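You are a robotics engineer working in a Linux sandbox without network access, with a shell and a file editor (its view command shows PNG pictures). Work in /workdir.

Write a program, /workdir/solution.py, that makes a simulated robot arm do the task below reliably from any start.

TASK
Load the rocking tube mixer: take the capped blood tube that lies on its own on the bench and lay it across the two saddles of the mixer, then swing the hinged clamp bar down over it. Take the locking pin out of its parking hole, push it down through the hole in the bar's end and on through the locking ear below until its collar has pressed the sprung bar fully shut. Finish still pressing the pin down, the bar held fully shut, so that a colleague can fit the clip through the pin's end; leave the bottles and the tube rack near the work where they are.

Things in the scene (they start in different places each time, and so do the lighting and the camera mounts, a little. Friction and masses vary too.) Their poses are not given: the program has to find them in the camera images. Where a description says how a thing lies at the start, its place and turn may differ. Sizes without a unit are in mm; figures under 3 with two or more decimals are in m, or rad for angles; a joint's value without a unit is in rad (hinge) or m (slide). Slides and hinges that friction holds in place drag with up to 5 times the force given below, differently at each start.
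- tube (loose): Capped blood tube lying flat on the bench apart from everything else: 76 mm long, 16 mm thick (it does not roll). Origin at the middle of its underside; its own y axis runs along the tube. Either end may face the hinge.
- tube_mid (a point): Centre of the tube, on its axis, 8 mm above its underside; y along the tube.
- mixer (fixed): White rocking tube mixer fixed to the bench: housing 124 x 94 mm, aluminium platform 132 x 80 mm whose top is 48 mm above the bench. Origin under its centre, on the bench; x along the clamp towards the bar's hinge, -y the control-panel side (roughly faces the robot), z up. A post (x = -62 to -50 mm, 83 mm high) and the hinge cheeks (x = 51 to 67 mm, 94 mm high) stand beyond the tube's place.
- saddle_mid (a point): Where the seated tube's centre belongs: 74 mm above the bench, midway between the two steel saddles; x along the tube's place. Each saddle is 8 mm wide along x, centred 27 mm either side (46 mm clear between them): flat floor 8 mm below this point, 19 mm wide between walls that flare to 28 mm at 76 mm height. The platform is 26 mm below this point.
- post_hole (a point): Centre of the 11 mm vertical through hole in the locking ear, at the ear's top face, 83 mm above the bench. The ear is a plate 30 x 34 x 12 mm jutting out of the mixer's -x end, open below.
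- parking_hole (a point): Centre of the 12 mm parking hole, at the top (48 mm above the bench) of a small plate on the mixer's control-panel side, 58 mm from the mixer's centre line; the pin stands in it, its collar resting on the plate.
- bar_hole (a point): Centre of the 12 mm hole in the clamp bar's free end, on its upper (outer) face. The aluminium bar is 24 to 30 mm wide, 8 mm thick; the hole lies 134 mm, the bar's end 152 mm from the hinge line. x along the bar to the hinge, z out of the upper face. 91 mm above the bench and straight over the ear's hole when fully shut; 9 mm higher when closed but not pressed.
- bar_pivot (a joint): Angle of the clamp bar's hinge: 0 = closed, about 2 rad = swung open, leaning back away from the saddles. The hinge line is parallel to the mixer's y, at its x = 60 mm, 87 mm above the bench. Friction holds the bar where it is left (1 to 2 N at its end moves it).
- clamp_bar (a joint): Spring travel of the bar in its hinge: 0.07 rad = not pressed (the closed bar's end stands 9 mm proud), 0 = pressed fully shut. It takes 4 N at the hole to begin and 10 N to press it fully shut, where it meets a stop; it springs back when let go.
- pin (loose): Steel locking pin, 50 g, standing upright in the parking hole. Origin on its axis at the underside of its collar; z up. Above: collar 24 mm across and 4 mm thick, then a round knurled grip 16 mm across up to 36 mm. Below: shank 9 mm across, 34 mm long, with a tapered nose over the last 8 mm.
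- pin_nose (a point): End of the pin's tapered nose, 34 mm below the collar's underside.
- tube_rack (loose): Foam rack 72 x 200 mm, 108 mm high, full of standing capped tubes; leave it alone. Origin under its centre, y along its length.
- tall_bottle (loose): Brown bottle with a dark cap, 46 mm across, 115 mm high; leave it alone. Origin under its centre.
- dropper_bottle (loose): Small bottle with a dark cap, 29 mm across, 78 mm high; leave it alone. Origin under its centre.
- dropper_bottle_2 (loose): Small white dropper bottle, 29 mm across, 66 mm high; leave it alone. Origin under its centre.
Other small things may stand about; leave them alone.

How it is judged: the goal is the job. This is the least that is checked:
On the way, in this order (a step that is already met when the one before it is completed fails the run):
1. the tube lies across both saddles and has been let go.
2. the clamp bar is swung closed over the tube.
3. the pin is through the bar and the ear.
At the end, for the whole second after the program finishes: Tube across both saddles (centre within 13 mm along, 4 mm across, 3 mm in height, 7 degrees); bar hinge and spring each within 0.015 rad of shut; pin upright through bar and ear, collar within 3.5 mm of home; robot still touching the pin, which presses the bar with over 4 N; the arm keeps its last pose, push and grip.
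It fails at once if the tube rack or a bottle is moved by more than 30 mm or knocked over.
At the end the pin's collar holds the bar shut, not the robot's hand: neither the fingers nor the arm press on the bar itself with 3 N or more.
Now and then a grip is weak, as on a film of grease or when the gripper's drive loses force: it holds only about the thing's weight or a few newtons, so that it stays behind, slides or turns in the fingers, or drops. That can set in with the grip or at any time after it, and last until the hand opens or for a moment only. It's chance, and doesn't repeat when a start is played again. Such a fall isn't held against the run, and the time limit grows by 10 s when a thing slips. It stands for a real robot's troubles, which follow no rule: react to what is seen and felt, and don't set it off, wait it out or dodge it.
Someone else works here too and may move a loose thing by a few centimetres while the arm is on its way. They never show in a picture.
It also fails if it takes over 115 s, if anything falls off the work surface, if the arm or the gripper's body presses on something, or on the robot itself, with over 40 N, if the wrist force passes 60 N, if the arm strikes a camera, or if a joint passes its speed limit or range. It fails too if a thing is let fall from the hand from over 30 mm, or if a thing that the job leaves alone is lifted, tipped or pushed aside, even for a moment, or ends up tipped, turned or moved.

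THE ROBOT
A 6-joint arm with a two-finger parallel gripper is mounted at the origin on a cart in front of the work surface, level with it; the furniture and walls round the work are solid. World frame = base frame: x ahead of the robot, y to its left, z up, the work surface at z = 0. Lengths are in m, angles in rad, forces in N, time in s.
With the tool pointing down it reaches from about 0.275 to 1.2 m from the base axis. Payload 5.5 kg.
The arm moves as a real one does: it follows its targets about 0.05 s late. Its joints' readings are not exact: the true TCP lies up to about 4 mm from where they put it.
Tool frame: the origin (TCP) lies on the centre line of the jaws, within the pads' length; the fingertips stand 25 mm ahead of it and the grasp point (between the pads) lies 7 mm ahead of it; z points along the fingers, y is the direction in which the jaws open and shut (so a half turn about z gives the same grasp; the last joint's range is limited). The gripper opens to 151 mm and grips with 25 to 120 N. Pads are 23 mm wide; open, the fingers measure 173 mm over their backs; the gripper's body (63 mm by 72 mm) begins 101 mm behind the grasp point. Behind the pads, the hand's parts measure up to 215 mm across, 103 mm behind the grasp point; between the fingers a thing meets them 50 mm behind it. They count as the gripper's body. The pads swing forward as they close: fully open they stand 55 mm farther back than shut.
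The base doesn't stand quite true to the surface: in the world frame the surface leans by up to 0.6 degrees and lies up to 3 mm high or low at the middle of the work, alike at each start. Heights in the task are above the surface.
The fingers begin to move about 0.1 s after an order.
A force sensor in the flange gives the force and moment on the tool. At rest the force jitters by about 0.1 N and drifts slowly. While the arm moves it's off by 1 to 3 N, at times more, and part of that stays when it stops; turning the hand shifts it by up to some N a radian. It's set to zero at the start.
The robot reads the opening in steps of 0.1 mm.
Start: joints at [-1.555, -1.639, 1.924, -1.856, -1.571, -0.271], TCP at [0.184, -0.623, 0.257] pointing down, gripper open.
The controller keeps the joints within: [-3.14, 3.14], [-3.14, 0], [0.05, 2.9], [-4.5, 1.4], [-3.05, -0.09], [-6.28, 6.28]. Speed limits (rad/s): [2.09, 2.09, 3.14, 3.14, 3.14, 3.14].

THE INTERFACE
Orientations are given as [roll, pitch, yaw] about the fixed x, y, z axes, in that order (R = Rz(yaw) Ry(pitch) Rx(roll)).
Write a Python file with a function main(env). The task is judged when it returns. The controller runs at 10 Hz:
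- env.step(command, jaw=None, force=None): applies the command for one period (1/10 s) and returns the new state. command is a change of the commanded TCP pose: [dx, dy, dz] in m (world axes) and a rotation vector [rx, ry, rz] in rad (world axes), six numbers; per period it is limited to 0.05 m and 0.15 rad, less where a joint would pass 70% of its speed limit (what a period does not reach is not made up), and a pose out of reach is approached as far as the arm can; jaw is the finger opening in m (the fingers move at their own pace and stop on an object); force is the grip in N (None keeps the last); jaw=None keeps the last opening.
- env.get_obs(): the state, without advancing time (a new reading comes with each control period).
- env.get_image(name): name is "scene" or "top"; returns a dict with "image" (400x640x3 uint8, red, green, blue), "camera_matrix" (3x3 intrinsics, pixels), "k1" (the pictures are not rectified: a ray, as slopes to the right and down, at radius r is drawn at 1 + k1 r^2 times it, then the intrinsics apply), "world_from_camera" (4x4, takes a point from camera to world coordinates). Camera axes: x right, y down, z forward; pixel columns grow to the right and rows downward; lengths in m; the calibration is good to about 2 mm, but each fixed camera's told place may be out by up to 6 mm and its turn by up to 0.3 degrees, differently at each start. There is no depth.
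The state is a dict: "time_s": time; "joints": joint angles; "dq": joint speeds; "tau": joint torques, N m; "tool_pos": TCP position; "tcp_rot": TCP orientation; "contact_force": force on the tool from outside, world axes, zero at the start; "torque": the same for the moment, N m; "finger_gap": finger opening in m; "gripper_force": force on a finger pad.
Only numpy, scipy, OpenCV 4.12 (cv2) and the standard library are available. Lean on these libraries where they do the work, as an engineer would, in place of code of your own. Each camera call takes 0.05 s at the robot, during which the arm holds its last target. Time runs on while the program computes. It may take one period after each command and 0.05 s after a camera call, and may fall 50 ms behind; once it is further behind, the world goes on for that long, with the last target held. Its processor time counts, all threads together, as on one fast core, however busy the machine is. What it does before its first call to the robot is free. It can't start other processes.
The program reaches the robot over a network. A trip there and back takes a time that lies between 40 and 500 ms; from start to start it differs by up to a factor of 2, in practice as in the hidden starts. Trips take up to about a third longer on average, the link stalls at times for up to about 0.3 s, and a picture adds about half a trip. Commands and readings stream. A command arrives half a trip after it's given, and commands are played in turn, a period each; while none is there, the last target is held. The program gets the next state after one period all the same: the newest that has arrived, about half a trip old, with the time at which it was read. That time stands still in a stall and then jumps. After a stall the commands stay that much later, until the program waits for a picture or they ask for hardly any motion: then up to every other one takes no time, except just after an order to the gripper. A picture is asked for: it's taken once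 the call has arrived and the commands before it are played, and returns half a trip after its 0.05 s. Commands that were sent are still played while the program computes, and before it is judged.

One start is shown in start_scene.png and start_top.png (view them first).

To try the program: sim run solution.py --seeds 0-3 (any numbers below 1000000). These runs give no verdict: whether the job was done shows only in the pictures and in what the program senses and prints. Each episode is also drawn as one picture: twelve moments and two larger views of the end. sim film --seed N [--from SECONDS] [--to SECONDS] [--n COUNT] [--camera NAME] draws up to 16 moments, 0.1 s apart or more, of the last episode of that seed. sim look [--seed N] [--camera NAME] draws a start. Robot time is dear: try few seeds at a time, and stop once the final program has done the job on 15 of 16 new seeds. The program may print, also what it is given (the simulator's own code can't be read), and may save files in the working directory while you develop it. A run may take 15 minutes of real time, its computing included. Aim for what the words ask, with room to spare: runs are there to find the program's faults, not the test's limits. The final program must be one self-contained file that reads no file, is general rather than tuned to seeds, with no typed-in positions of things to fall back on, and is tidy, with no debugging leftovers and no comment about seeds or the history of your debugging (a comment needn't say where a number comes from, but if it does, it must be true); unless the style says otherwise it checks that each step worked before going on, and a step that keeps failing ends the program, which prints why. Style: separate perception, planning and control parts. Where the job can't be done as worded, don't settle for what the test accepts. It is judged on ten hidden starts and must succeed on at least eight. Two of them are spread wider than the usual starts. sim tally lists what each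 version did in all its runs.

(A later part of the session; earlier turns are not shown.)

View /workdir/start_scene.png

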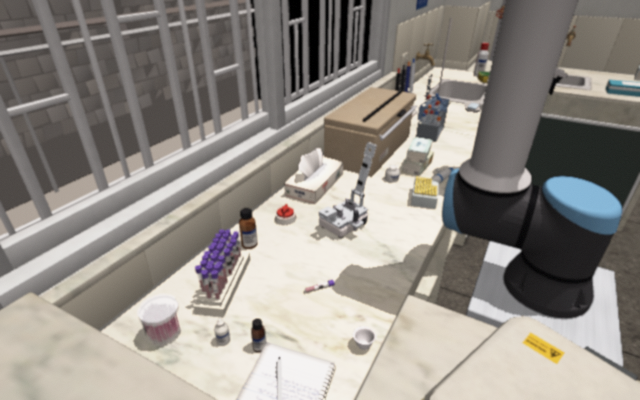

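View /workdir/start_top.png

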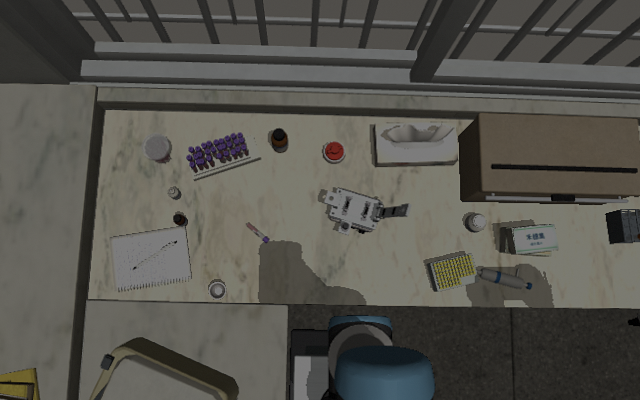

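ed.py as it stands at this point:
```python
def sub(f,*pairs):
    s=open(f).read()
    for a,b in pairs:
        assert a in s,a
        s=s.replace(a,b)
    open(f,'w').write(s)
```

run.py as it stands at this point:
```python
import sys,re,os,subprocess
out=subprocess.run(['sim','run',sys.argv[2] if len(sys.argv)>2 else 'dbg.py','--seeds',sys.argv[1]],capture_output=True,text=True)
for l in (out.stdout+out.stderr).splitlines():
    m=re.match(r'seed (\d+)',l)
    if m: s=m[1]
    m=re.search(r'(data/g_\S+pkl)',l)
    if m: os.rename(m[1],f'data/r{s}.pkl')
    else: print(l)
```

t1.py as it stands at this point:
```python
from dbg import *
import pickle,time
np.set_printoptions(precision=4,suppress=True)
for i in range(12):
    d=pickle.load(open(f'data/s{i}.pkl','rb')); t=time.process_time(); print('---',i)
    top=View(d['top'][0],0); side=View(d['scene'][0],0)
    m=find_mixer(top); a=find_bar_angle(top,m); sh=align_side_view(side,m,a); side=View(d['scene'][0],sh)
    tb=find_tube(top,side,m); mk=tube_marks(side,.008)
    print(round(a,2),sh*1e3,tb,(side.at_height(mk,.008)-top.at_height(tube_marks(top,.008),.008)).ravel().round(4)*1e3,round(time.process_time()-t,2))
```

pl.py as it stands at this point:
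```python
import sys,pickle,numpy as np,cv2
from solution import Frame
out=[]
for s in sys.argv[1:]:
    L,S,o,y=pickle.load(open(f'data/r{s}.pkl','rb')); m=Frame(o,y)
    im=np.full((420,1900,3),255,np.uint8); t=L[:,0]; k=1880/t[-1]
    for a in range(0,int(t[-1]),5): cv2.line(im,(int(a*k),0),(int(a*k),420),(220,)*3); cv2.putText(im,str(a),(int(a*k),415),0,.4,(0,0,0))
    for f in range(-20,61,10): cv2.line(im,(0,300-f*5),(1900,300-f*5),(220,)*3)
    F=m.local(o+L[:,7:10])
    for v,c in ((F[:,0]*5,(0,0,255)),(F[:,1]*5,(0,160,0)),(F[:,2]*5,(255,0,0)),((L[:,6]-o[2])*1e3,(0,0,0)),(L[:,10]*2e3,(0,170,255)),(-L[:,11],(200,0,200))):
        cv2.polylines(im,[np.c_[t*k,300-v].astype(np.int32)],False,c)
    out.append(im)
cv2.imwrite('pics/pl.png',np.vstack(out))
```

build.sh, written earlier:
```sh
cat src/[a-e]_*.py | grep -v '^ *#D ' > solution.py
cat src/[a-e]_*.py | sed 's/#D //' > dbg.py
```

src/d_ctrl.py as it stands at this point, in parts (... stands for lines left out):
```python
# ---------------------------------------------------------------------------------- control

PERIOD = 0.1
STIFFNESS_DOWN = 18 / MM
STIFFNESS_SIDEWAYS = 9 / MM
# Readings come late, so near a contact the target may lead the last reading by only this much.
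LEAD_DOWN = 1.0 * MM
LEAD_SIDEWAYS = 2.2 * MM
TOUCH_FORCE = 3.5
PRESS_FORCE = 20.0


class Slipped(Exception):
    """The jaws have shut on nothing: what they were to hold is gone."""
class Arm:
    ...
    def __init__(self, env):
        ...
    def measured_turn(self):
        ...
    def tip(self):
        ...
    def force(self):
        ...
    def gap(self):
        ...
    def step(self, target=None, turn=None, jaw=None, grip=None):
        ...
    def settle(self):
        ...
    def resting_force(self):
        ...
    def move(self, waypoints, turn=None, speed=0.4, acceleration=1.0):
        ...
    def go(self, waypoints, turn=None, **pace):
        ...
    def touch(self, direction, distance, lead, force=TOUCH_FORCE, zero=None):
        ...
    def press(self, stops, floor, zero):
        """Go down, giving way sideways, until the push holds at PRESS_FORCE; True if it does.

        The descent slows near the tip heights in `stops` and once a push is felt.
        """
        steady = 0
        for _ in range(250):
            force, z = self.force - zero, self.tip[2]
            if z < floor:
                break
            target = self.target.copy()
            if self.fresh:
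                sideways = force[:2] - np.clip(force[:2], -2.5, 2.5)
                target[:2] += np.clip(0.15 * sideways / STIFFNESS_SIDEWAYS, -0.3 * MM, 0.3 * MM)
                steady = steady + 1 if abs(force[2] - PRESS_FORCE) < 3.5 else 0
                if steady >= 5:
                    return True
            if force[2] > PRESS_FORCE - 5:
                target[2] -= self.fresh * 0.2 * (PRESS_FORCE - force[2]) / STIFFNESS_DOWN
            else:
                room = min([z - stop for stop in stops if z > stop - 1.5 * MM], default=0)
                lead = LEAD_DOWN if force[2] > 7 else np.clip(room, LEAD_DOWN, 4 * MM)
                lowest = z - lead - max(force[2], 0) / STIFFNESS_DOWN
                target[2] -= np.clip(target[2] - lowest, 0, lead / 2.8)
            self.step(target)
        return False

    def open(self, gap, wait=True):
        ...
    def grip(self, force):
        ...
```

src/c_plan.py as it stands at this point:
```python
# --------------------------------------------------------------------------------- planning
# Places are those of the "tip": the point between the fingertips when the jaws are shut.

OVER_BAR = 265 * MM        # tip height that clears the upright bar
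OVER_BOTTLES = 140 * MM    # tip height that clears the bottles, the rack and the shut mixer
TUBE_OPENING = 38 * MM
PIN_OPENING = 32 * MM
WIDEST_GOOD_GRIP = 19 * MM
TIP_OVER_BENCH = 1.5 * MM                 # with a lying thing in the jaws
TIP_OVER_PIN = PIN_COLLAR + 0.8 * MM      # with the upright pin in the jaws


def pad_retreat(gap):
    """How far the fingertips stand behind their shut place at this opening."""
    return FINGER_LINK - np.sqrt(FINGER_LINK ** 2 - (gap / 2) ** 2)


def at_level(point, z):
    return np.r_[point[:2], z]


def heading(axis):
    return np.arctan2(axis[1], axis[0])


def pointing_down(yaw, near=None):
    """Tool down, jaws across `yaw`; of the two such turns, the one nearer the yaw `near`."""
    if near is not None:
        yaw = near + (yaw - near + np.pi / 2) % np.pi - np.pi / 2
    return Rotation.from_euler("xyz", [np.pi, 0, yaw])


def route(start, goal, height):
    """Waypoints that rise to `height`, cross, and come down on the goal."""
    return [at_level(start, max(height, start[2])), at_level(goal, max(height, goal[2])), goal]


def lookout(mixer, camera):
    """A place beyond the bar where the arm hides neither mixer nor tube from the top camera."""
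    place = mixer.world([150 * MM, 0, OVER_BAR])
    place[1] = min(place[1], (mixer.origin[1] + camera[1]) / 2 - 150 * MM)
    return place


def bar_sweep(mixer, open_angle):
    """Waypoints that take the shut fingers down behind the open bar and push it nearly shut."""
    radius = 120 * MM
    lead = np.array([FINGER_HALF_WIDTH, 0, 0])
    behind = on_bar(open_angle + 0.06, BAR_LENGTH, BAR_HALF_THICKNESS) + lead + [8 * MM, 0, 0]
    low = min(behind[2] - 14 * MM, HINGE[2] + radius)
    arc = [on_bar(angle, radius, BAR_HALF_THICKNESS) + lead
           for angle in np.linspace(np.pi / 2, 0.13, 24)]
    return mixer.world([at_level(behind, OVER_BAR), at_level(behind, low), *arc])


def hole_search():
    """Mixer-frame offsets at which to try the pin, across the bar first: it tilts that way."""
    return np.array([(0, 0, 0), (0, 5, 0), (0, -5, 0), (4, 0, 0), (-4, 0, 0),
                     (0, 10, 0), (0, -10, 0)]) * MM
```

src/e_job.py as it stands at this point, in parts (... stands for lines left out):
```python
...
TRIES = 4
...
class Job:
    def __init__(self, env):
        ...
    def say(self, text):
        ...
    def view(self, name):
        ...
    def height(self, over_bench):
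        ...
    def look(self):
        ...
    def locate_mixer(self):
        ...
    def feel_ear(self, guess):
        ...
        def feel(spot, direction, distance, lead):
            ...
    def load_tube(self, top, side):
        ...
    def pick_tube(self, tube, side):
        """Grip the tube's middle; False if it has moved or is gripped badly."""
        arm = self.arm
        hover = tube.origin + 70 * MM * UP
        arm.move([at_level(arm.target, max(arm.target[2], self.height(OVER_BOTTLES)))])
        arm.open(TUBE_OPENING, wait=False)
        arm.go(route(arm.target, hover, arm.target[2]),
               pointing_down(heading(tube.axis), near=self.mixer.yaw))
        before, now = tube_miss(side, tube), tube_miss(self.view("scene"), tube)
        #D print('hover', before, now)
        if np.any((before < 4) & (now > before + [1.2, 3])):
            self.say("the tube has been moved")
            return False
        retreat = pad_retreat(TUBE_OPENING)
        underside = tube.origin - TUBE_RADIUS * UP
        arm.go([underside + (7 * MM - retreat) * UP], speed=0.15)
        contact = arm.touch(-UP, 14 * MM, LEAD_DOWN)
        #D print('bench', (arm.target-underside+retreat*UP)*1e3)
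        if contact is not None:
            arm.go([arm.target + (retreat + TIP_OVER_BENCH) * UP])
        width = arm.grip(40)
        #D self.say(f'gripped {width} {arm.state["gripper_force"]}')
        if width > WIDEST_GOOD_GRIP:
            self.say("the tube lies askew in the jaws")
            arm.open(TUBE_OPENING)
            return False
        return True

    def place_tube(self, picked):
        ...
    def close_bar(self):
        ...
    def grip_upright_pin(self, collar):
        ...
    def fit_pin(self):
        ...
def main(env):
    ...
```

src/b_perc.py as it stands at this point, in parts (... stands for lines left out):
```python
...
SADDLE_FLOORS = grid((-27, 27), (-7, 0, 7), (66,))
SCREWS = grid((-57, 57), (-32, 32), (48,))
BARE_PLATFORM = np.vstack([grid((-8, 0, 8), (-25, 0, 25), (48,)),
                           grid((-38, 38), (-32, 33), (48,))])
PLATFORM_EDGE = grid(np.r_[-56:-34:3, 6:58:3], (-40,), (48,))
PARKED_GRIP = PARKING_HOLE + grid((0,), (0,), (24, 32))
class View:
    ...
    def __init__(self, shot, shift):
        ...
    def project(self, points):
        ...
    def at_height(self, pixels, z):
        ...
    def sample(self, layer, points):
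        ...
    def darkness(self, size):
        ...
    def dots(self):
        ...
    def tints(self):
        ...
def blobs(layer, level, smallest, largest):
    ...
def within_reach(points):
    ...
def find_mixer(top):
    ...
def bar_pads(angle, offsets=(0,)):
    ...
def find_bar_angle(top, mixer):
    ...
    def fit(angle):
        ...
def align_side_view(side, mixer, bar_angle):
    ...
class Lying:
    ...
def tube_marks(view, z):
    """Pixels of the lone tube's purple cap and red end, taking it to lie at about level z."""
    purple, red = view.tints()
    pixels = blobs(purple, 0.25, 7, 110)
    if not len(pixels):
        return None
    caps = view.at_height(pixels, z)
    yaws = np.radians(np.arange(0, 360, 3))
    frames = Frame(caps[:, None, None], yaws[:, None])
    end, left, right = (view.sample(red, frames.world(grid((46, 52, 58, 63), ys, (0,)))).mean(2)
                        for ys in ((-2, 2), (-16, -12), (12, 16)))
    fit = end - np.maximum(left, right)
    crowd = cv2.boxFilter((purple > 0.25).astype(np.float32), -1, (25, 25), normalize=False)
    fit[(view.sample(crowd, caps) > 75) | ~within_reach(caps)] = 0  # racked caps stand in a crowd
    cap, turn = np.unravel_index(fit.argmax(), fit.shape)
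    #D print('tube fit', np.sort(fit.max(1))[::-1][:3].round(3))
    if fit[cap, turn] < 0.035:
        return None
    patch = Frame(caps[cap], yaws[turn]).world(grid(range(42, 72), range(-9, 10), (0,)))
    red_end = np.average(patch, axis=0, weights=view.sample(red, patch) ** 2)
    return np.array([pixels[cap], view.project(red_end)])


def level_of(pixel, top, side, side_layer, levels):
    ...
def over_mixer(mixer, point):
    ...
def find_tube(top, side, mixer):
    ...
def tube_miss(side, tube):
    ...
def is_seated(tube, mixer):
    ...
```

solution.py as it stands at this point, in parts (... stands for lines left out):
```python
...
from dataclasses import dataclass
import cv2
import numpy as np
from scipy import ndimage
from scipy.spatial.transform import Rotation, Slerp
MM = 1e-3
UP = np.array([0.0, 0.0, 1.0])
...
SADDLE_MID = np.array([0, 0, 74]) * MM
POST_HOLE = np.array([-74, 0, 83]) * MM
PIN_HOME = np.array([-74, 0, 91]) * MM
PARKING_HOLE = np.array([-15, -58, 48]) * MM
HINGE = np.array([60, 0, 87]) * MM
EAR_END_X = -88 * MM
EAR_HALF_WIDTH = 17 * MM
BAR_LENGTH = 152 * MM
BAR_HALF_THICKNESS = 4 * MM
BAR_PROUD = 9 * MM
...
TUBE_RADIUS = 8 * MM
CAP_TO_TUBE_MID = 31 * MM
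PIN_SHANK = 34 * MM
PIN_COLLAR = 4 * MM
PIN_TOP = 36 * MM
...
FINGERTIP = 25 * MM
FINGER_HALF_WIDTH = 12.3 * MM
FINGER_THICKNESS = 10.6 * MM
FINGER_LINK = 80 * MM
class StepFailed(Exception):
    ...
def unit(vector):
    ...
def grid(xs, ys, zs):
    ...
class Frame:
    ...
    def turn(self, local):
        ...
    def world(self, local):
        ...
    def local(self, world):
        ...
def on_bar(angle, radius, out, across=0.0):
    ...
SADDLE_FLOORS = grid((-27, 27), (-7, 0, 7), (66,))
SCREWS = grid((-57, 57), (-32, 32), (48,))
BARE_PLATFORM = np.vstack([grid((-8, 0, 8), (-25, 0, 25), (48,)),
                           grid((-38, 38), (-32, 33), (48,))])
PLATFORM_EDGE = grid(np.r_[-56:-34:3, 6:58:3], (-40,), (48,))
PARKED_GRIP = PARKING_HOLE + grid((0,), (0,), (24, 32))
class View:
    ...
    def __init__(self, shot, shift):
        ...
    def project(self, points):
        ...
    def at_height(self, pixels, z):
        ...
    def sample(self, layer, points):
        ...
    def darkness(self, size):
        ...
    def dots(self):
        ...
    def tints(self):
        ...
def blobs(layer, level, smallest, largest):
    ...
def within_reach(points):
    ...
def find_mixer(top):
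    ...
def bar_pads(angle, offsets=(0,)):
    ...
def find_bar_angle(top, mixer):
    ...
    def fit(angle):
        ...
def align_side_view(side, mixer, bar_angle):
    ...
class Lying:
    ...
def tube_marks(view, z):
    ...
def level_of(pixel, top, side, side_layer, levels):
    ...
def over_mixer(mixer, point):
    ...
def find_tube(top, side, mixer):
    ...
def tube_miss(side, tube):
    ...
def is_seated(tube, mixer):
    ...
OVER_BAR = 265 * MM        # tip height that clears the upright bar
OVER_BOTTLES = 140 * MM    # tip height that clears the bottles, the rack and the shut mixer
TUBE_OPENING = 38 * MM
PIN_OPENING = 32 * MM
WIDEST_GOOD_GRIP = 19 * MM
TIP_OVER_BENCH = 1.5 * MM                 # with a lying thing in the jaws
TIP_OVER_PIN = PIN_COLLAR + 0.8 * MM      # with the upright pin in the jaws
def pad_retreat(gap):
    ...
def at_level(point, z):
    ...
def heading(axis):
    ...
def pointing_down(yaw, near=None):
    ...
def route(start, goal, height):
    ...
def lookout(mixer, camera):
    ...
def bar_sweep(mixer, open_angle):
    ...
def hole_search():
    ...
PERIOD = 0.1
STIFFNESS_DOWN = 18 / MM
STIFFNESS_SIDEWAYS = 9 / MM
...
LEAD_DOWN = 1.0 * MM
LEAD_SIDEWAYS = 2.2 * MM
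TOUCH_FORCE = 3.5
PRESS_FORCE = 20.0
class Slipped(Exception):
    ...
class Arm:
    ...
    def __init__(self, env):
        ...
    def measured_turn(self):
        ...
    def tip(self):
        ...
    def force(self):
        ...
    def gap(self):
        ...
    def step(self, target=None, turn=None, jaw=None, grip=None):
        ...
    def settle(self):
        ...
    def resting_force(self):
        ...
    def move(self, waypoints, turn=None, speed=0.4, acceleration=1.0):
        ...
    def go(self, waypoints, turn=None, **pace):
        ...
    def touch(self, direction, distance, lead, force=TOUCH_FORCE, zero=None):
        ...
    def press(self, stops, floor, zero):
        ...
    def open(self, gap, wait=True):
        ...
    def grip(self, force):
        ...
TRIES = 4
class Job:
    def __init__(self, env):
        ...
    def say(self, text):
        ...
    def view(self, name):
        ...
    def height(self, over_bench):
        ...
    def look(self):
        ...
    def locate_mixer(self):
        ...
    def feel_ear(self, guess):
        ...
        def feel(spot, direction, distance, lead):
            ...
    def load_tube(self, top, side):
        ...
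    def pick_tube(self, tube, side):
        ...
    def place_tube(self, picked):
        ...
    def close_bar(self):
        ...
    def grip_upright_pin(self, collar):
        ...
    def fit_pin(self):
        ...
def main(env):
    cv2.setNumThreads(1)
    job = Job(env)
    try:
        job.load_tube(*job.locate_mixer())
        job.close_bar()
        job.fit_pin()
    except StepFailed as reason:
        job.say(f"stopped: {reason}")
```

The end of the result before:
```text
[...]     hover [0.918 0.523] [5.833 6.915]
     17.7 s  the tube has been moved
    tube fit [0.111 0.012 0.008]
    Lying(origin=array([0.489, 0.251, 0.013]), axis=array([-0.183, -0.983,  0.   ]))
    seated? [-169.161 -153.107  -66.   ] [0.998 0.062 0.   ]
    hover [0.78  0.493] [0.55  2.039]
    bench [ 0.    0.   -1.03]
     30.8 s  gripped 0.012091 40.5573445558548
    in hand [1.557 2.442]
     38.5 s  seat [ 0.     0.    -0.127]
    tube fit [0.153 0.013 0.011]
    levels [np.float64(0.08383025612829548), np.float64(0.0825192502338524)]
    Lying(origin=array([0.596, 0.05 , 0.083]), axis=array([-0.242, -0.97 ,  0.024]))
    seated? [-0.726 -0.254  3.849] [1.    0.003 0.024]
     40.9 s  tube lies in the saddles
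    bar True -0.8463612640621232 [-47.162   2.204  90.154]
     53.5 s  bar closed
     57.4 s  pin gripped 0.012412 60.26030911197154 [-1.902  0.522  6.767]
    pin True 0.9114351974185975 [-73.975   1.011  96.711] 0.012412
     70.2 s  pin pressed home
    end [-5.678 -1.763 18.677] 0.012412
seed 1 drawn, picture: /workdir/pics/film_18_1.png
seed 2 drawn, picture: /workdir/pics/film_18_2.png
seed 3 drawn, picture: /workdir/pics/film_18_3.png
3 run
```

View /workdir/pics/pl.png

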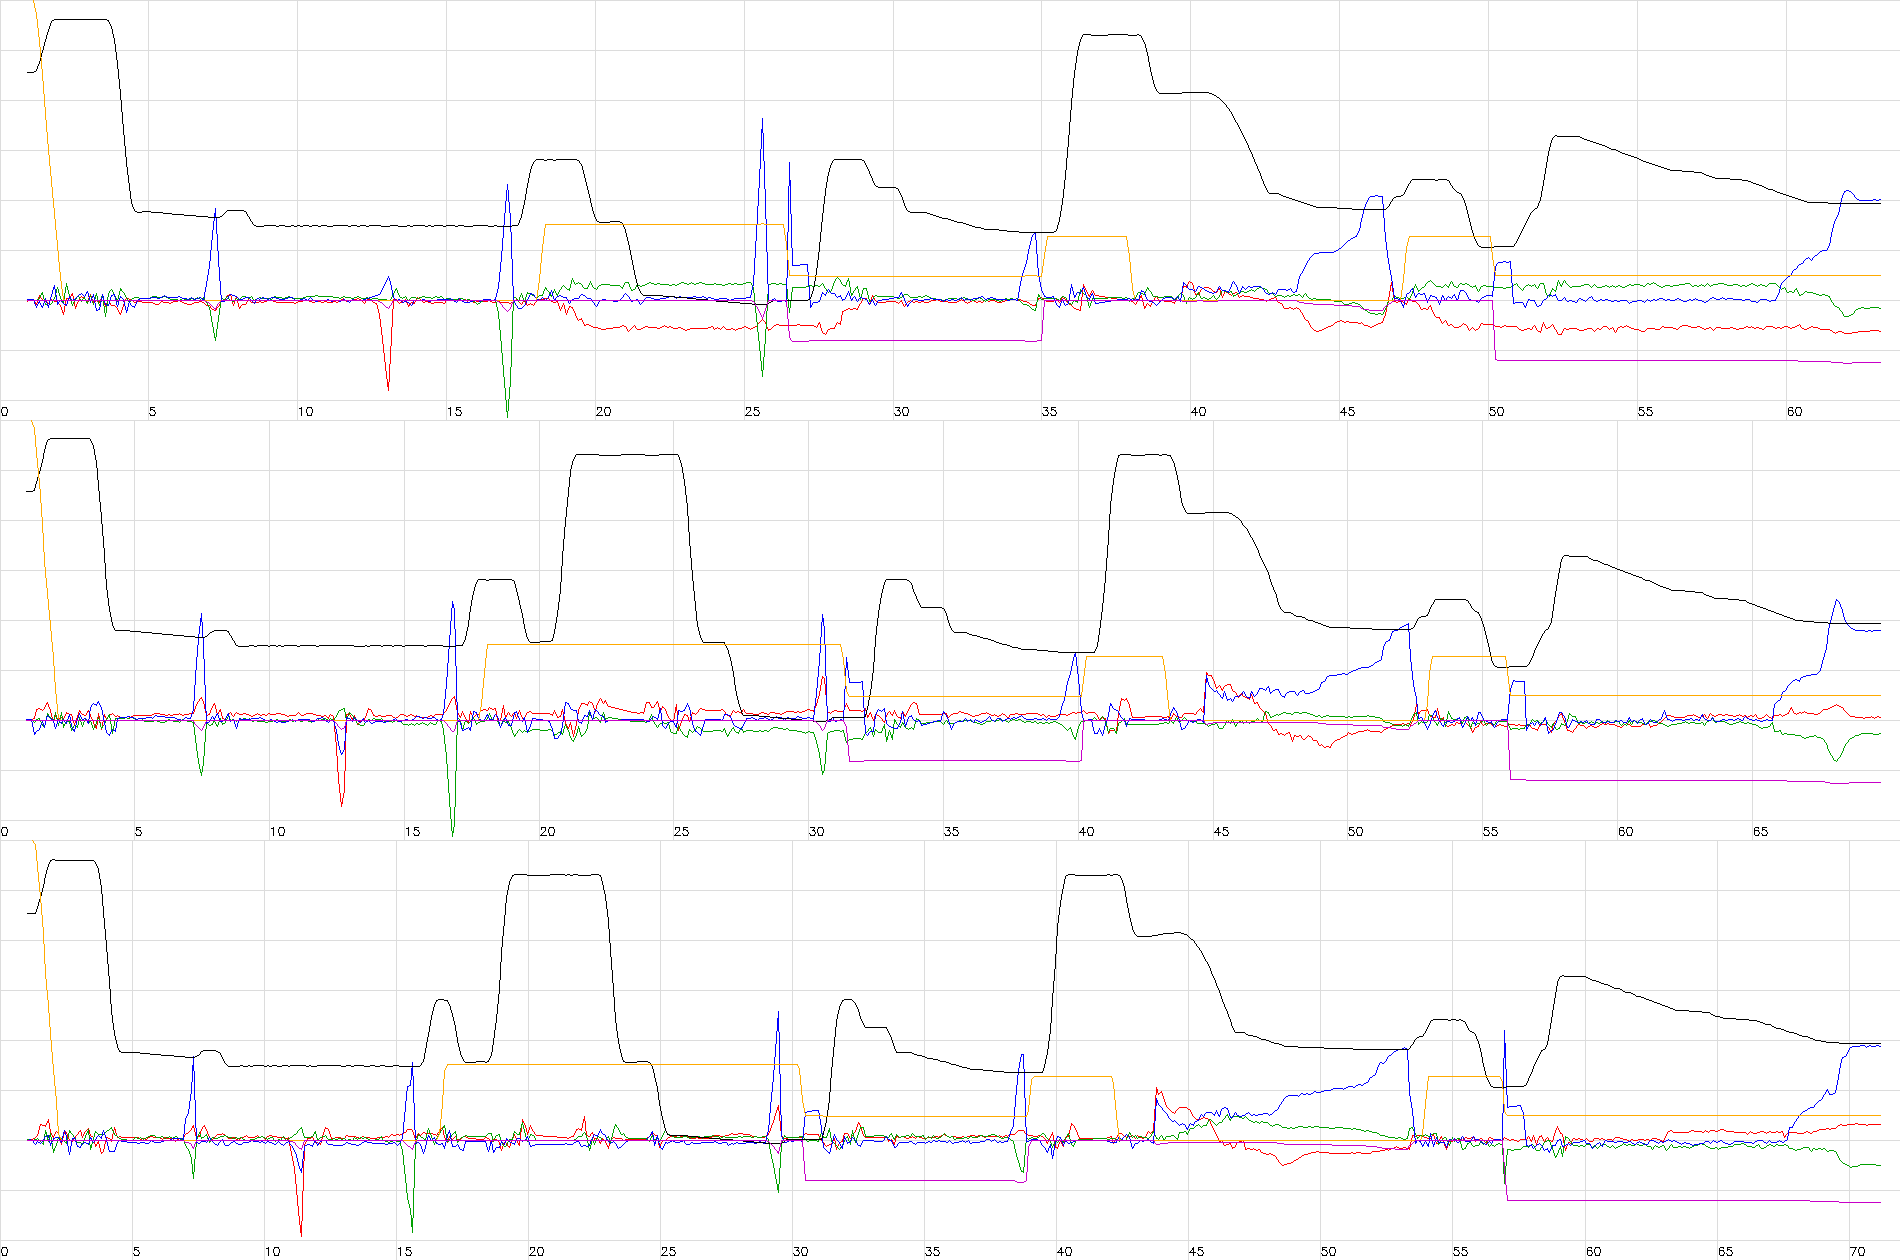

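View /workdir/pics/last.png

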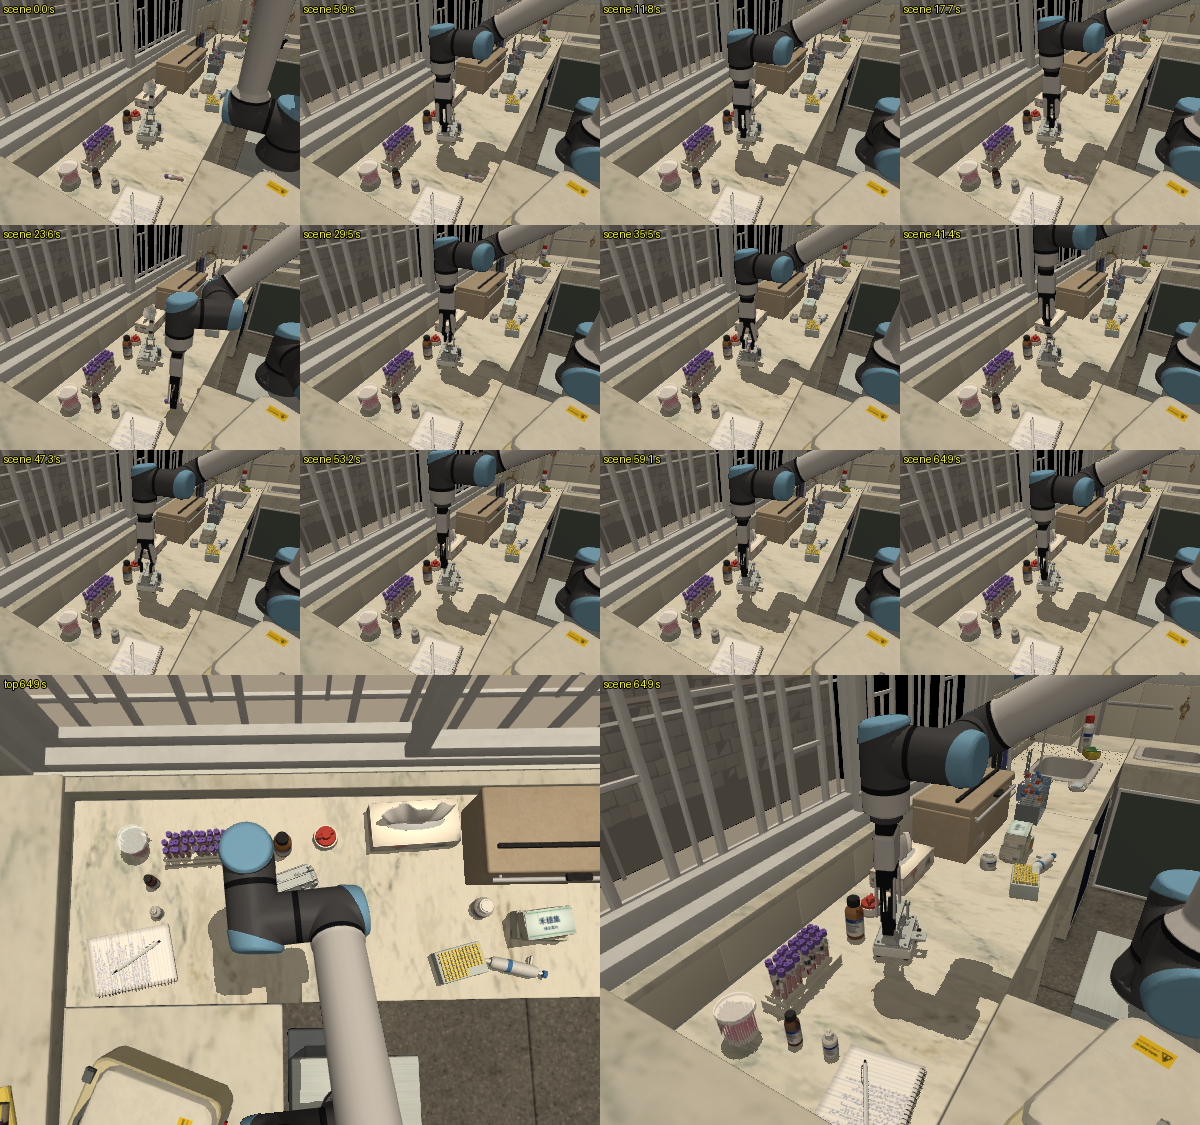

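```bash
cd /workdir; python3 - <<'E'
from ed import sub
sub('src/d_ctrl.py',("LEAD_DOWN = 1.0","LEAD_DOWN = 0.75"),("LEAD_SIDEWAYS = 2.2 * MM","LEAD_SIDEWAYS = 2.0 * MM\nLEAD_PRESSING = 1.1 * MM"),
("lead = LEAD_DOWN if force[2] > 7 else np.clip(room, LEAD_DOWN, 4 * MM)","lead = LEAD_PRESSING if force[2] > 7 else np.clip(room, LEAD_PRESSING, 5 * MM)"))
sub('src/c_plan.py',("GRIP = 19 * MM","GRIP = 17 * MM"))
sub('src/e_job.py',("(7 * MM - retreat)","(5 * MM - retreat)"))
sub('src/b_perc.py',("np.sort(fit.max(1))[::-1][:3].round(3))","np.sort(fit.max(1))[::-1][:3].round(3), pixels[np.argsort(-fit.max(1))[:3]].round().ravel())"))
E
sh build.sh; cat > t2.py <<'E'
from dbg import *
import pickle,sys
for i in sys.argv[1:]:
    L,S,o,y=pickle.load(open(f'data/r{i}.pkl','rb')); m=Frame(o,y)
    for n,sh,sf,t in S:
        if n=='top': print(i,t,end=' '); tube_marks(View(sh,sf),o[2]+.008)
E
python3 t2.py 0 1 2 3
cat > inj.py <<'E'

class Faulty:
    """test harness: opens the jaws briefly when a condition is met"""
    def __init__(s,env,faults): s.env=env; s.faults=faults; s.n=0; s.job=None
    def get_obs(s): return s.env.get_obs()
    def get_image(s,n): return s.env.get_image(n)
    def step(s,c,jaw=None,force=None):
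        j=s.job
        if s.n:
            s.n-=1
            if s.n==0 and jaw is None: jaw=0.
        elif s.faults and j.arm.holding:
            kind,cond=s.faults[0]
            if (kind=='pin')==(j.arm.state['gripper_force']>50) and cond(j.mixer.local(j.arm.target)*1e3):
                s.faults.pop(0); s.n=4; jaw=.019; print('INJECT',kind,j.arm.state['time_s'],j.mixer.local(j.arm.target)*1e3)
        return s.env.step(c,jaw=jaw,force=force)
_main=main; _init=Job.__init__
def _i(self,env): env.job=self; _init(self,env)
Job.__init__=_i
def main(env): _main(Faulty(env,FAULTS))
E
cat > inj.sh <<'E'
# seed faults
cat dbg.py inj.py > inj_$1.py; echo "FAULTS=[$2]" >> inj_$1.py; python3 run.py $1 inj_$1.py > out_$1.txt; rm inj_$1.py; cat out_$1.txt
E
```

```text
0 0.0 tube fit [0.125 0.039 0.038] [287. 229. 220. 159. 239. 148.]
0 32.6833 tube fit [0.168 0.039 0.033] [369. 194. 239. 148. 220. 159.]
0 65.3833 tube fit [0.04  0.037 0.016] [239. 148. 220. 159. 229. 154.]
0 98.025 tube fit [0.04  0.036 0.   ] [220. 159. 239. 148. 245. 145.]
1 0.0 tube fit [0.113 0.06  0.058] [233. 263. 216. 153. 203. 138.]
1 36.7917 tube fit [0.183 0.057 0.056] [314. 183. 216. 153. 203. 138.]
2 0.0 tube fit [0.099 0.06  0.041] [237. 245. 209. 154. 221. 150.]
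2 22.575 tube fit [0.079 0.067 0.045] [240. 239. 209. 154. 221. 150.]
2 42.0 tube fit [0.182 0.068 0.046] [363. 230. 209. 154. 221. 150.]
3 0.0 tube fit [0.095 0.012 0.012] [294. 224. 221. 133. 242. 129.]
3 20.2917 tube fit [0.111 0.012 0.008] [287. 228. 221. 133. 242. 129.]
3 40.85 tube fit [0.153 0.013 0.011] [359. 186. 242. 129. 221. 133.]
```

```bash
cd /workdir; python3 - <<'E'
from ed import sub
sub('src/b_perc.py',("""    crowd = cv2.boxFilter((purple > 0.25).astype(np.float32), -1, (25, 25), normalize=False)
    fit[(view.sample(crowd, caps) > 75) | ~within_reach(caps)] = 0  # racked caps stand in a crowd
""","""    around = view.sample(purple, frames.world(grid((18, 24, 30, 36), (0,), (0,))))
    racked = (around > 0.25).mean((1, 2)) > 0.04
    #D crowd=(around > 0.25).mean((1, 2))[np.argsort(-fit.max(1))[:5]].round(3)
    fit[racked | ~within_reach(caps)] = 0
"""),(".round().ravel())",".round().ravel(), crowd)"))
E
sh build.sh; python3 t2.py 0 1 2 3; python3 t1.py | grep -A1 mixer | grep tube
sed -i 's/^    except StepFailed as reason:/    except Slipped:\n        job.arm.open(.03); job.look(); job.view("top")\n&/' dbg.py
sh inj.sh 4 "('tube',lambda p:p[2]>100),('pin',lambda p:p[2]>110)" &
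sh inj.sh 5 "('tube',lambda p:np.hypot(p[0],p[1])<25),('pin',lambda p:p[1]>-45)" &
sh inj.sh 6 "('pin',lambda p:p[1]>-20)" &
sh inj.sh 7 "('pin',lambda p:p[1]>-2 and p[2]<160)" & wait
```

```text
0 0.0 tube fit [0.125 0.    0.   ] [287. 229. 252. 144. 239. 148.] [0.    0.121 0.023 0.167 0.085]
0 32.6833 tube fit [0.168 0.    0.   ] [369. 194. 252. 144. 239. 148.] [0.    0.121 0.023 0.085 0.104]
0 65.3833 tube fit [0. 0. 0.] [252. 144. 245. 145. 239. 148.] [0.121 0.025 0.123 0.081 0.094]
0 98.025 tube fit [0. 0. 0.] [252. 144. 245. 145. 239. 148.] [0.119 0.023 0.127 0.083 0.044]
1 0.0 tube fit [0.113 0.031 0.   ] [233. 263. 209. 137. 203. 138.] [0.171 0.    0.144 0.094 0.09 ]
1 36.7917 tube fit [0.183 0.029 0.   ] [314. 183. 209. 137. 203. 138.] [0.    0.171 0.144 0.094 0.083]
2 0.0 tube fit [0.099 0.    0.   ] [237. 245. 251. 142. 245. 143.] [0.    0.067 0.133 0.169 0.104]
2 22.575 tube fit [0.079 0.    0.   ] [240. 239. 251. 142. 245. 143.] [0.    0.138 0.069 0.133 0.162]
2 42.0 tube fit [0.182 0.    0.   ] [363. 230. 251. 142. 245. 143.] [0.    0.067 0.162 0.131 0.106]
3 0.0 tube fit [0.095 0.009 0.   ] [294. 224. 458. 261. 221. 133.] [0.    0.167 0.069 0.067 0.146]
3 20.2917 tube fit [0.111 0.    0.   ] [287. 228. 255. 132. 221. 133.] [0.    0.054 0.165 0.044 0.052]
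3 40.85 tube fit [0.153 0.    0.   ] [359. 186. 255. 132. 221. 133.] [0.    0.046 0.077 0.167 0.133]
tube fit [0.127 0.    0.   ] [287. 229. 252. 144. 239. 148.] [0.    0.121 0.023 0.167 0.1  ]
tube fit [0.111 0.03  0.012] [233. 263. 209. 137. 461. 262.] [0.173 0.    0.146 0.094 0.135]
tube fit [0.099 0.    0.   ] [237. 245. 251. 142. 227. 148.] [0.    0.067 0.133 0.169 0.11 ]
tube fit [0.093 0.    0.   ] [294. 224. 255. 132. 221. 133.] [0.    0.165 0.067 0.052 0.133]
tube fit [0.19 0.03 0.  ] [242. 233. 212. 154. 244. 151.] [0.    0.1   0.123 0.11  0.073]
tube fit [0.176 0.028 0.   ] [261. 238. 238. 158. 259. 142.] [0.    0.131 0.127 0.15  0.046]
tube fit [0.177 0.046 0.01 ] [263. 179. 195. 158. 222. 153.] [0.    0.133 0.088 0.054 0.05 ]
tube fit [0.156 0.058 0.031] [252. 212. 232. 146. 226. 149.] [0.    0.165 0.027 0.242 0.167]
tube fit [0.186 0.053 0.018] [274. 268. 226. 155. 236. 153.] [0.    0.131 0.129 0.148 0.088]
tube fit [0.134 0.    0.   ] [242. 267. 257. 129. 223. 133.] [0.    0.065 0.129 0.129 0.167]
tube fit [0.107 0.012 0.   ] [293. 257. 212. 139. 236. 132.] [0.    0.004 0.094 0.017 0.01 ]
tube fit [0.128 0.019 0.   ] [243. 265. 236. 153. 230. 153.] [0.    0.11  0.098 0.058 0.104]
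seed 5: ran (59.38 s, 0.17 s of it while the program computed)
  peaks (forces smoothed over 0.04 s; joint_speed as a share of its limit): {'wrist_N': 33.24, 'joint_speed': 0.52}
  printed:
    mixer [ 0.553 -0.069 -1.566] 1.3509373664855957 [0.165 0.138 0.141 0.06 ] 0.73716867
    corr [ 1.003 -1.682  3.97 ] guess [3.076 0.917 1.256] bar 2.0900000000000007
     20.4 s  mixer located
    tube fit [0.177 0.036 0.   ] [261. 238. 238. 158. 259. 142.] [0.    0.133 0.125 0.152 0.046]
    Lying(origin=array([0.5  , 0.296, 0.012]), axis=array([-0.93 , -0.366,  0.   ]))
    seated? [-366.901  -51.939  -66.   ] [ 0.362 -0.932  0.   ]
    hover [0.715 0.644] [0.938 0.586]
    bench [0.    0.    0.542]
     29.6 s  gripped 0.011984 41.06347382068634
    INJECT tube 31.4 [-21.544  -3.05  132.754]
    in hand [10.79  11.518]
     32.8 s  the tube is not in the jaws
    tube fit [0.117 0.031 0.   ] [402. 202. 238. 158. 259. 142.] [0.    0.133 0.123 0.152 0.048]
    levels [np.float64(0.07997511480928263), np.float64(0.07974073403759675)]
    Lying(origin=array([ 0.554, -0.075,  0.08 ]), axis=array([-0.002, -1.   ,  0.004]))
    seated? [ 4.02  -0.58   1.875] [ 1.    -0.007  0.004]
     35.1 s  tube lies in the saddles
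    bar True -0.8662600364023748 [-47.027   1.584  90.134]
     45.5 s  bar closed
     49.5 s  pin gripped 0.012412 60.12446817564296 [-2.413 -2.374  7.809]
    INJECT pin 50.9333 [-34.254 -39.072 163.8  ]
    end [ 0.609 -0.134 -0.223] 0.02996
seed 5 drawn, picture: /workdir/pics/film_19_5.png
1 run
seed 7: ran (62.28 s, 0.17 s of it while the program computed)
  peaks (forces smoothed over 0.04 s; joint_speed as a share of its limit): {'wrist_N': 29.58, 'joint_speed': 0.52}
  printed:
    mixer [ 0.539 -0.063 -1.934] 1.3523043394088745 [0.23  0.175 0.24  0.129] 0.6727899
    corr [-3.136 -1.088  4.029] guess [-3.802 -0.288 -2.763] bar 1.9800000000000004
     18.3 s  mixer located
    tube fit [0.158 0.056 0.028] [252. 212. 232. 146. 226. 149.] [0.    0.165 0.027 0.235 0.167]
    Lying(origin=array([0.556, 0.289, 0.012]), axis=array([-0.989, -0.147,  0.   ]))
    seated? [-336.909 -106.539  -66.   ] [ 0.489 -0.872  0.   ]
    hover [1.608 1.516] [1.084 1.639]
    bench [0.   0.   1.11]
     26.4 s  gripped 0.012091 40.89469850063324
    in hand [0.696 1.152]
     35.8 s  seat [ 0.     0.    -0.208]
    tube fit [0.161 0.061 0.034] [390. 206. 232. 146. 225. 149.] [0.    0.023 0.138 0.225 0.023]
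    levels [np.float64(0.08196745115520594), np.float64(0.07852446693086552)]
    Lying(origin=array([ 0.536, -0.061,  0.08 ]), axis=array([-0.363, -0.93 ,  0.064]))
    seated? [-2.676 -1.132  1.961] [ 0.998 -0.008  0.064]
     37.9 s  tube lies in the saddles
    bar True -1.0286757839921696 [-46.904   1.357  89.971]
     47.5 s  bar closed
     51.5 s  pin gripped 0.012412 59.98312883311428 [-3.097  1.335  7.975]
    INJECT pin 54.1167 [-74.      0.    158.745]
    end [-0.084 -1.346  0.218] 0.02996
seed 7 drawn, picture: /workdir/pics/film_21_7.png
1 run
seed 4: ran (72.68 s, 0.16 s of it while the program computed)
  peaks (forces smoothed over 0.04 s; joint_speed as a share of its limit): {'wrist_N': 30.42, 'joint_speed': 0.58}
  printed:
    mixer [ 0.56  -0.031 -1.882] 1.2610023021697998 [0.14  0.142 0.164 0.236] 0.7292858
    corr [ 7.114 -1.947  4.425] guess [2.213 0.334 1.167] bar 1.9100000000000004
     19.2 s  mixer located
    tube fit [0.19  0.029 0.   ] [242. 233. 212. 154. 244. 151.] [0.    0.104 0.123 0.11  0.146]
    Lying(origin=array([0.539, 0.322, 0.012]), axis=array([-0.986,  0.164,  0.   ]))
    seated? [-329.332 -135.032  -66.   ] [ 0.145 -0.989  0.   ]
    hover [0.972 0.927] [0.948 1.456]
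    bench [0.    0.    0.687]
     27.9 s  gripped 0.011984 41.18689298629761
    INJECT tube 28.35 [-326.75  -133.973  104.14 ]
     29.2 s  the tube is not in the jaws
    tube fit [0.165 0.03  0.   ] [263. 219. 212. 154. 244. 151.] [0.    0.1   0.123 0.106 0.14 ]
    Lying(origin=array([0.576, 0.271, 0.012]), axis=array([-0.998, -0.057,  0.   ]))
    seated? [-291.92   -84.432  -66.   ] [ 0.359 -0.933  0.   ]
    hover [1.029 0.717] [0.842 0.88 ]
    bench [0.    0.    0.799]
     40.5 s  gripped 0.012626 41.143473386764526
    in hand [119.673   1.166]
     49.2 s  seat [ 0.     0.    -0.155]
    tube fit [0.146 0.031 0.   ] [384. 207. 212. 154. 244. 151.] [0.    0.102 0.123 0.106 0.142]
    levels [np.float64(0.08357971273017747), np.float64(0.08152740736725148)]
    Lying(origin=array([ 0.566, -0.031,  0.082]), axis=array([-0.306, -0.951,  0.037]))
    seated? [-1.826 -1.369  4.012] [ 0.999 -0.     0.037]
     51.3 s  tube lies in the saddles
    bar True -0.8238651477426584 [-46.946   1.297  90.176]
     60.1 s  bar closed
     63.9 s  pin gripped 0.012412 60.15213507524095 [ 2.271 -1.157  7.663]
    INJECT pin 64.8583 [-15.  -58.  110.8]
    end [-0.218  2.063  0.023] 0.02996
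seed 4 drawn, picture: /workdir/pics/film_20_4.png
1 run
seed 6: ran (71.81 s, 0.16 s of it while the program computed)
  peaks (forces smoothed over 0.04 s; joint_speed as a share of its limit): {'wrist_N': 28.0, 'joint_speed': 0.52}
  printed:
    mixer [ 0.501 -0.057 -1.202] 1.0373320579528809 [0.161 0.142 0.198 0.134] 0.7805458
    corr [-3.076  2.06   3.053] guess [1.935 0.813 0.355] bar 1.9800000000000004
     14.4 s  mixer located
    tube fit [0.176 0.048 0.012] [263. 179. 195. 158. 222. 153.] [0.    0.135 0.05  0.092 0.035]
    Lying(origin=array([0.59 , 0.263, 0.011]), axis=array([0.862, 0.507, 0.   ]))
    seated? [-263.741  200.18   -66.   ] [-0.162  0.987  0.   ]
    hover [1.26  2.626] [1.205 3.581]
    bench [0.    0.    2.491]
     21.5 s  gripped 0.011984 40.90117335319519
    in hand [1.939 2.646]
     27.4 s  seat [0.    0.    6.049]
    tube fit [0.168 0.049 0.011] [371. 223. 195. 158. 222. 153.] [0.    0.131 0.088 0.054 0.05 ]
    levels [np.float64(0.0838482830607421), np.float64(0.07303591369536695)]
    Lying(origin=array([ 0.496, -0.052,  0.078]), axis=array([-0.366,  0.911,  0.19 ]))
    seated? [-3.146 -0.842  0.917] [-0.982 -0.013  0.19 ]
    hover [0.52  0.235] [0.939 0.274]
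    bench [ 0. -0. -9.]
     40.3 s  gripped 0.013054 40.58275580406189
    in hand [2.673 4.927]
     48.7 s  seat [ 0.  0. -5.]
    tube fit [0.172 0.05  0.013] [373. 223. 195. 158. 222. 153.] [0.    0.129 0.088 0.035 0.092]
    levels [np.float64(0.08247972417693494), np.float64(0.07407701649753322)]
    Lying(origin=array([ 0.497, -0.056,  0.078]), axis=array([-0.369,  0.917,  0.152]))
    seated? [ 0.916 -1.759  0.72 ] [-0.988 -0.014  0.152]
     50.7 s  tube lies in the saddles
    bar True -0.7181200224862794 [-46.777   1.103  90.282]
     59.2 s  bar closed
     62.9 s  pin gripped 0.012519 60.04503637225753 [-5.668 -1.429  7.754]
    INJECT pin 64.4917 [-61.765 -12.027 163.8  ]
    end [-0.48   0.606  0.15 ] 0.02996
seed 6 drawn, picture: /workdir/pics/film_22_6.png
1 run
```

```bash
cd /workdir; cat > v2.py <<'E'
from solution import *
import pickle,sys
rows=[]
for i in sys.argv[1:]:
    L,S,o,y=pickle.load(open(f'data/r{i}.pkl','rb')); row=[]
    for name in ('top','scene'):
        s=[x for x in S if x[0]==name][-1]; v=View(s[1],s[2]); x,yy=v.project(o+[0,0,.04]).astype(int)
        row.append(cv2.resize(cv2.convertScaleAbs(v.rgb[yy-45:yy+55,x-65:x+55,::-1],alpha=1.4 if name=='top' else 1),None,fx=4,fy=4,interpolation=cv2.INTER_CUBIC))
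    rows.append(np.vstack(row))
cv2.imwrite('pics/v2.png',np.hstack(rows))
E
python3 v2.py 4 5 6 7; python3 pl.py 6; python3 - <<'E'
import pickle,numpy as np
from solution import Frame
np.set_printoptions(precision=2,suppress=True,linewidth=150)
L,S,o,y=pickle.load(open('data/r6.pkl','rb')); m=Frame(o,y)
for r in L[(L[:,0]>23.5)&(L[:,0]<28)]: print(r[0].round(2),m.local(r[4:7])*1e3,m.local(o+r[7:10]),r[10]*1e3)
E
```

View /workdir/pics/v2.png

```text
23.53 [-24.02  18.54 136.3 ] [ 0.93 -2.4   1.82] 10.914
23.63 [-10.9    8.48 129.75] [ 2.58 -1.02  0.34] 10.914
23.73 [ -3.     2.35 122.74] [ 1.53 -2.5   0.19] 10.914
23.83 [ -0.17   0.17 115.87] [-0.36 -0.74 -0.86] 10.914
23.93 [ -0.06  -0.22 112.62] [ 0.27 -0.22 -0.79] 10.914
24.35 [ -0.01  -0.01 112.49] [ 0.06 -0.25 -0.12] 10.914
24.45 [  0.01   0.01 112.37] [-0.23 -1.    1.27] 10.914
24.55 [  0.15   0.15 108.06] [-0.69 -0.89  1.25] 10.914
24.65 [  0.08   0.07 100.24] [-0.9  -0.85 -0.95] 10.914
24.75 [ 0.04  0.04 92.42] [-0.36 -0.68 -0.29] 10.914
24.85 [-0.17 -0.16 87.92] [-0.23 -0.42 -0.35] 10.914
24.95 [-0.13 -0.12 87.27] [-0.1  -0.3   0.35] 10.914
25.05 [-0.03 -0.02 87.44] [-0.35 -0.27  0.46] 10.914
25.15 [-0.01 -0.   87.49] [-0.26 -0.29  0.56] 10.914
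25.25 [-0.01 -0.01 87.48] [-0.22 -0.45  0.62] 10.914
25.35 [ 0.02  0.02 86.9 ] [-0.25 -0.25  0.57] 10.914
25.45 [-0.01 -0.   86.06] [-0.75 -0.    0.5 ] 10.914
25.55 [-0.01 -0.01 85.35] [-0.34  0.13  0.  ] 10.914
25.65 [-0.01 -0.01 84.75] [-0.49 -0.05 -0.16] 10.914
25.75 [-0.    0.   84.02] [-0.48 -0.25  0.26] 10.914
25.85 [-0.01 -0.01 83.25] [-0.16 -0.07  0.11] 10.914
25.95 [-0.02 -0.01 82.6 ] [-0.29 -0.61  0.17] 10.914
26.05 [-0.01 -0.01 81.92] [-0.32 -0.63  0.12] 10.914
26.15 [-0.01 -0.01 81.15] [-0.26 -0.69 -0.29] 10.914
26.25 [-0.01 -0.01 80.47] [-0.23 -0.02  0.12] 10.914
26.35 [-0.01 -0.01 79.8 ] [-0.23 -0.43 -0.13] 10.914
26.45 [-0.   -0.   79.06] [-0.2  -0.43 -0.21] 10.914
26.55 [-0.01 -0.01 78.35] [-0.37 -0.77  0.39] 10.914
26.65 [-0.01 -0.01 77.68] [-0.68 -0.32  0.11] 10.914
26.75 [-0.01 -0.   76.96] [-0.45 -0.05  0.47] 10.914
26.85 [-0.01 -0.01 76.24] [-0.48 -0.59  0.7 ] 10.914
26.95 [-0.01 -0.01 75.55] [-0.39 -0.22  0.09] 10.914
27.05 [-0.01 -0.01 74.85] [-0.14 -0.47  0.52] 10.914
27.15 [-0.   -0.01 74.13] [-0.45 -0.21  0.68] 10.914
27.25 [ 0.16  0.19 73.68] [-2.72 -2.02 10.73] 10.914
27.35 [ 0.52  0.59 73.55] [-4.85 -3.63 20.85] 10.914
27.45 [ 0.86  1.   73.44] [-7.84 -4.9  30.27] 10.914
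27.55 [ 0.51  0.49 73.94] [-0.5  -0.47  1.74] 10.914
27.65 [ 0.25  0.22 73.89] [-0.3   0.19  3.11] 10.914
27.75 [ 0.22  0.2  73.81] [-0.34 -0.57  0.51] 13.589
27.85 [ 0.01  0.01 73.57] [-0.61 -0.75  0.37] 29.211000000000002
27.95 [-0.    0.   73.55] [-0.3  -0.55  0.36] 31.993000000000002
```

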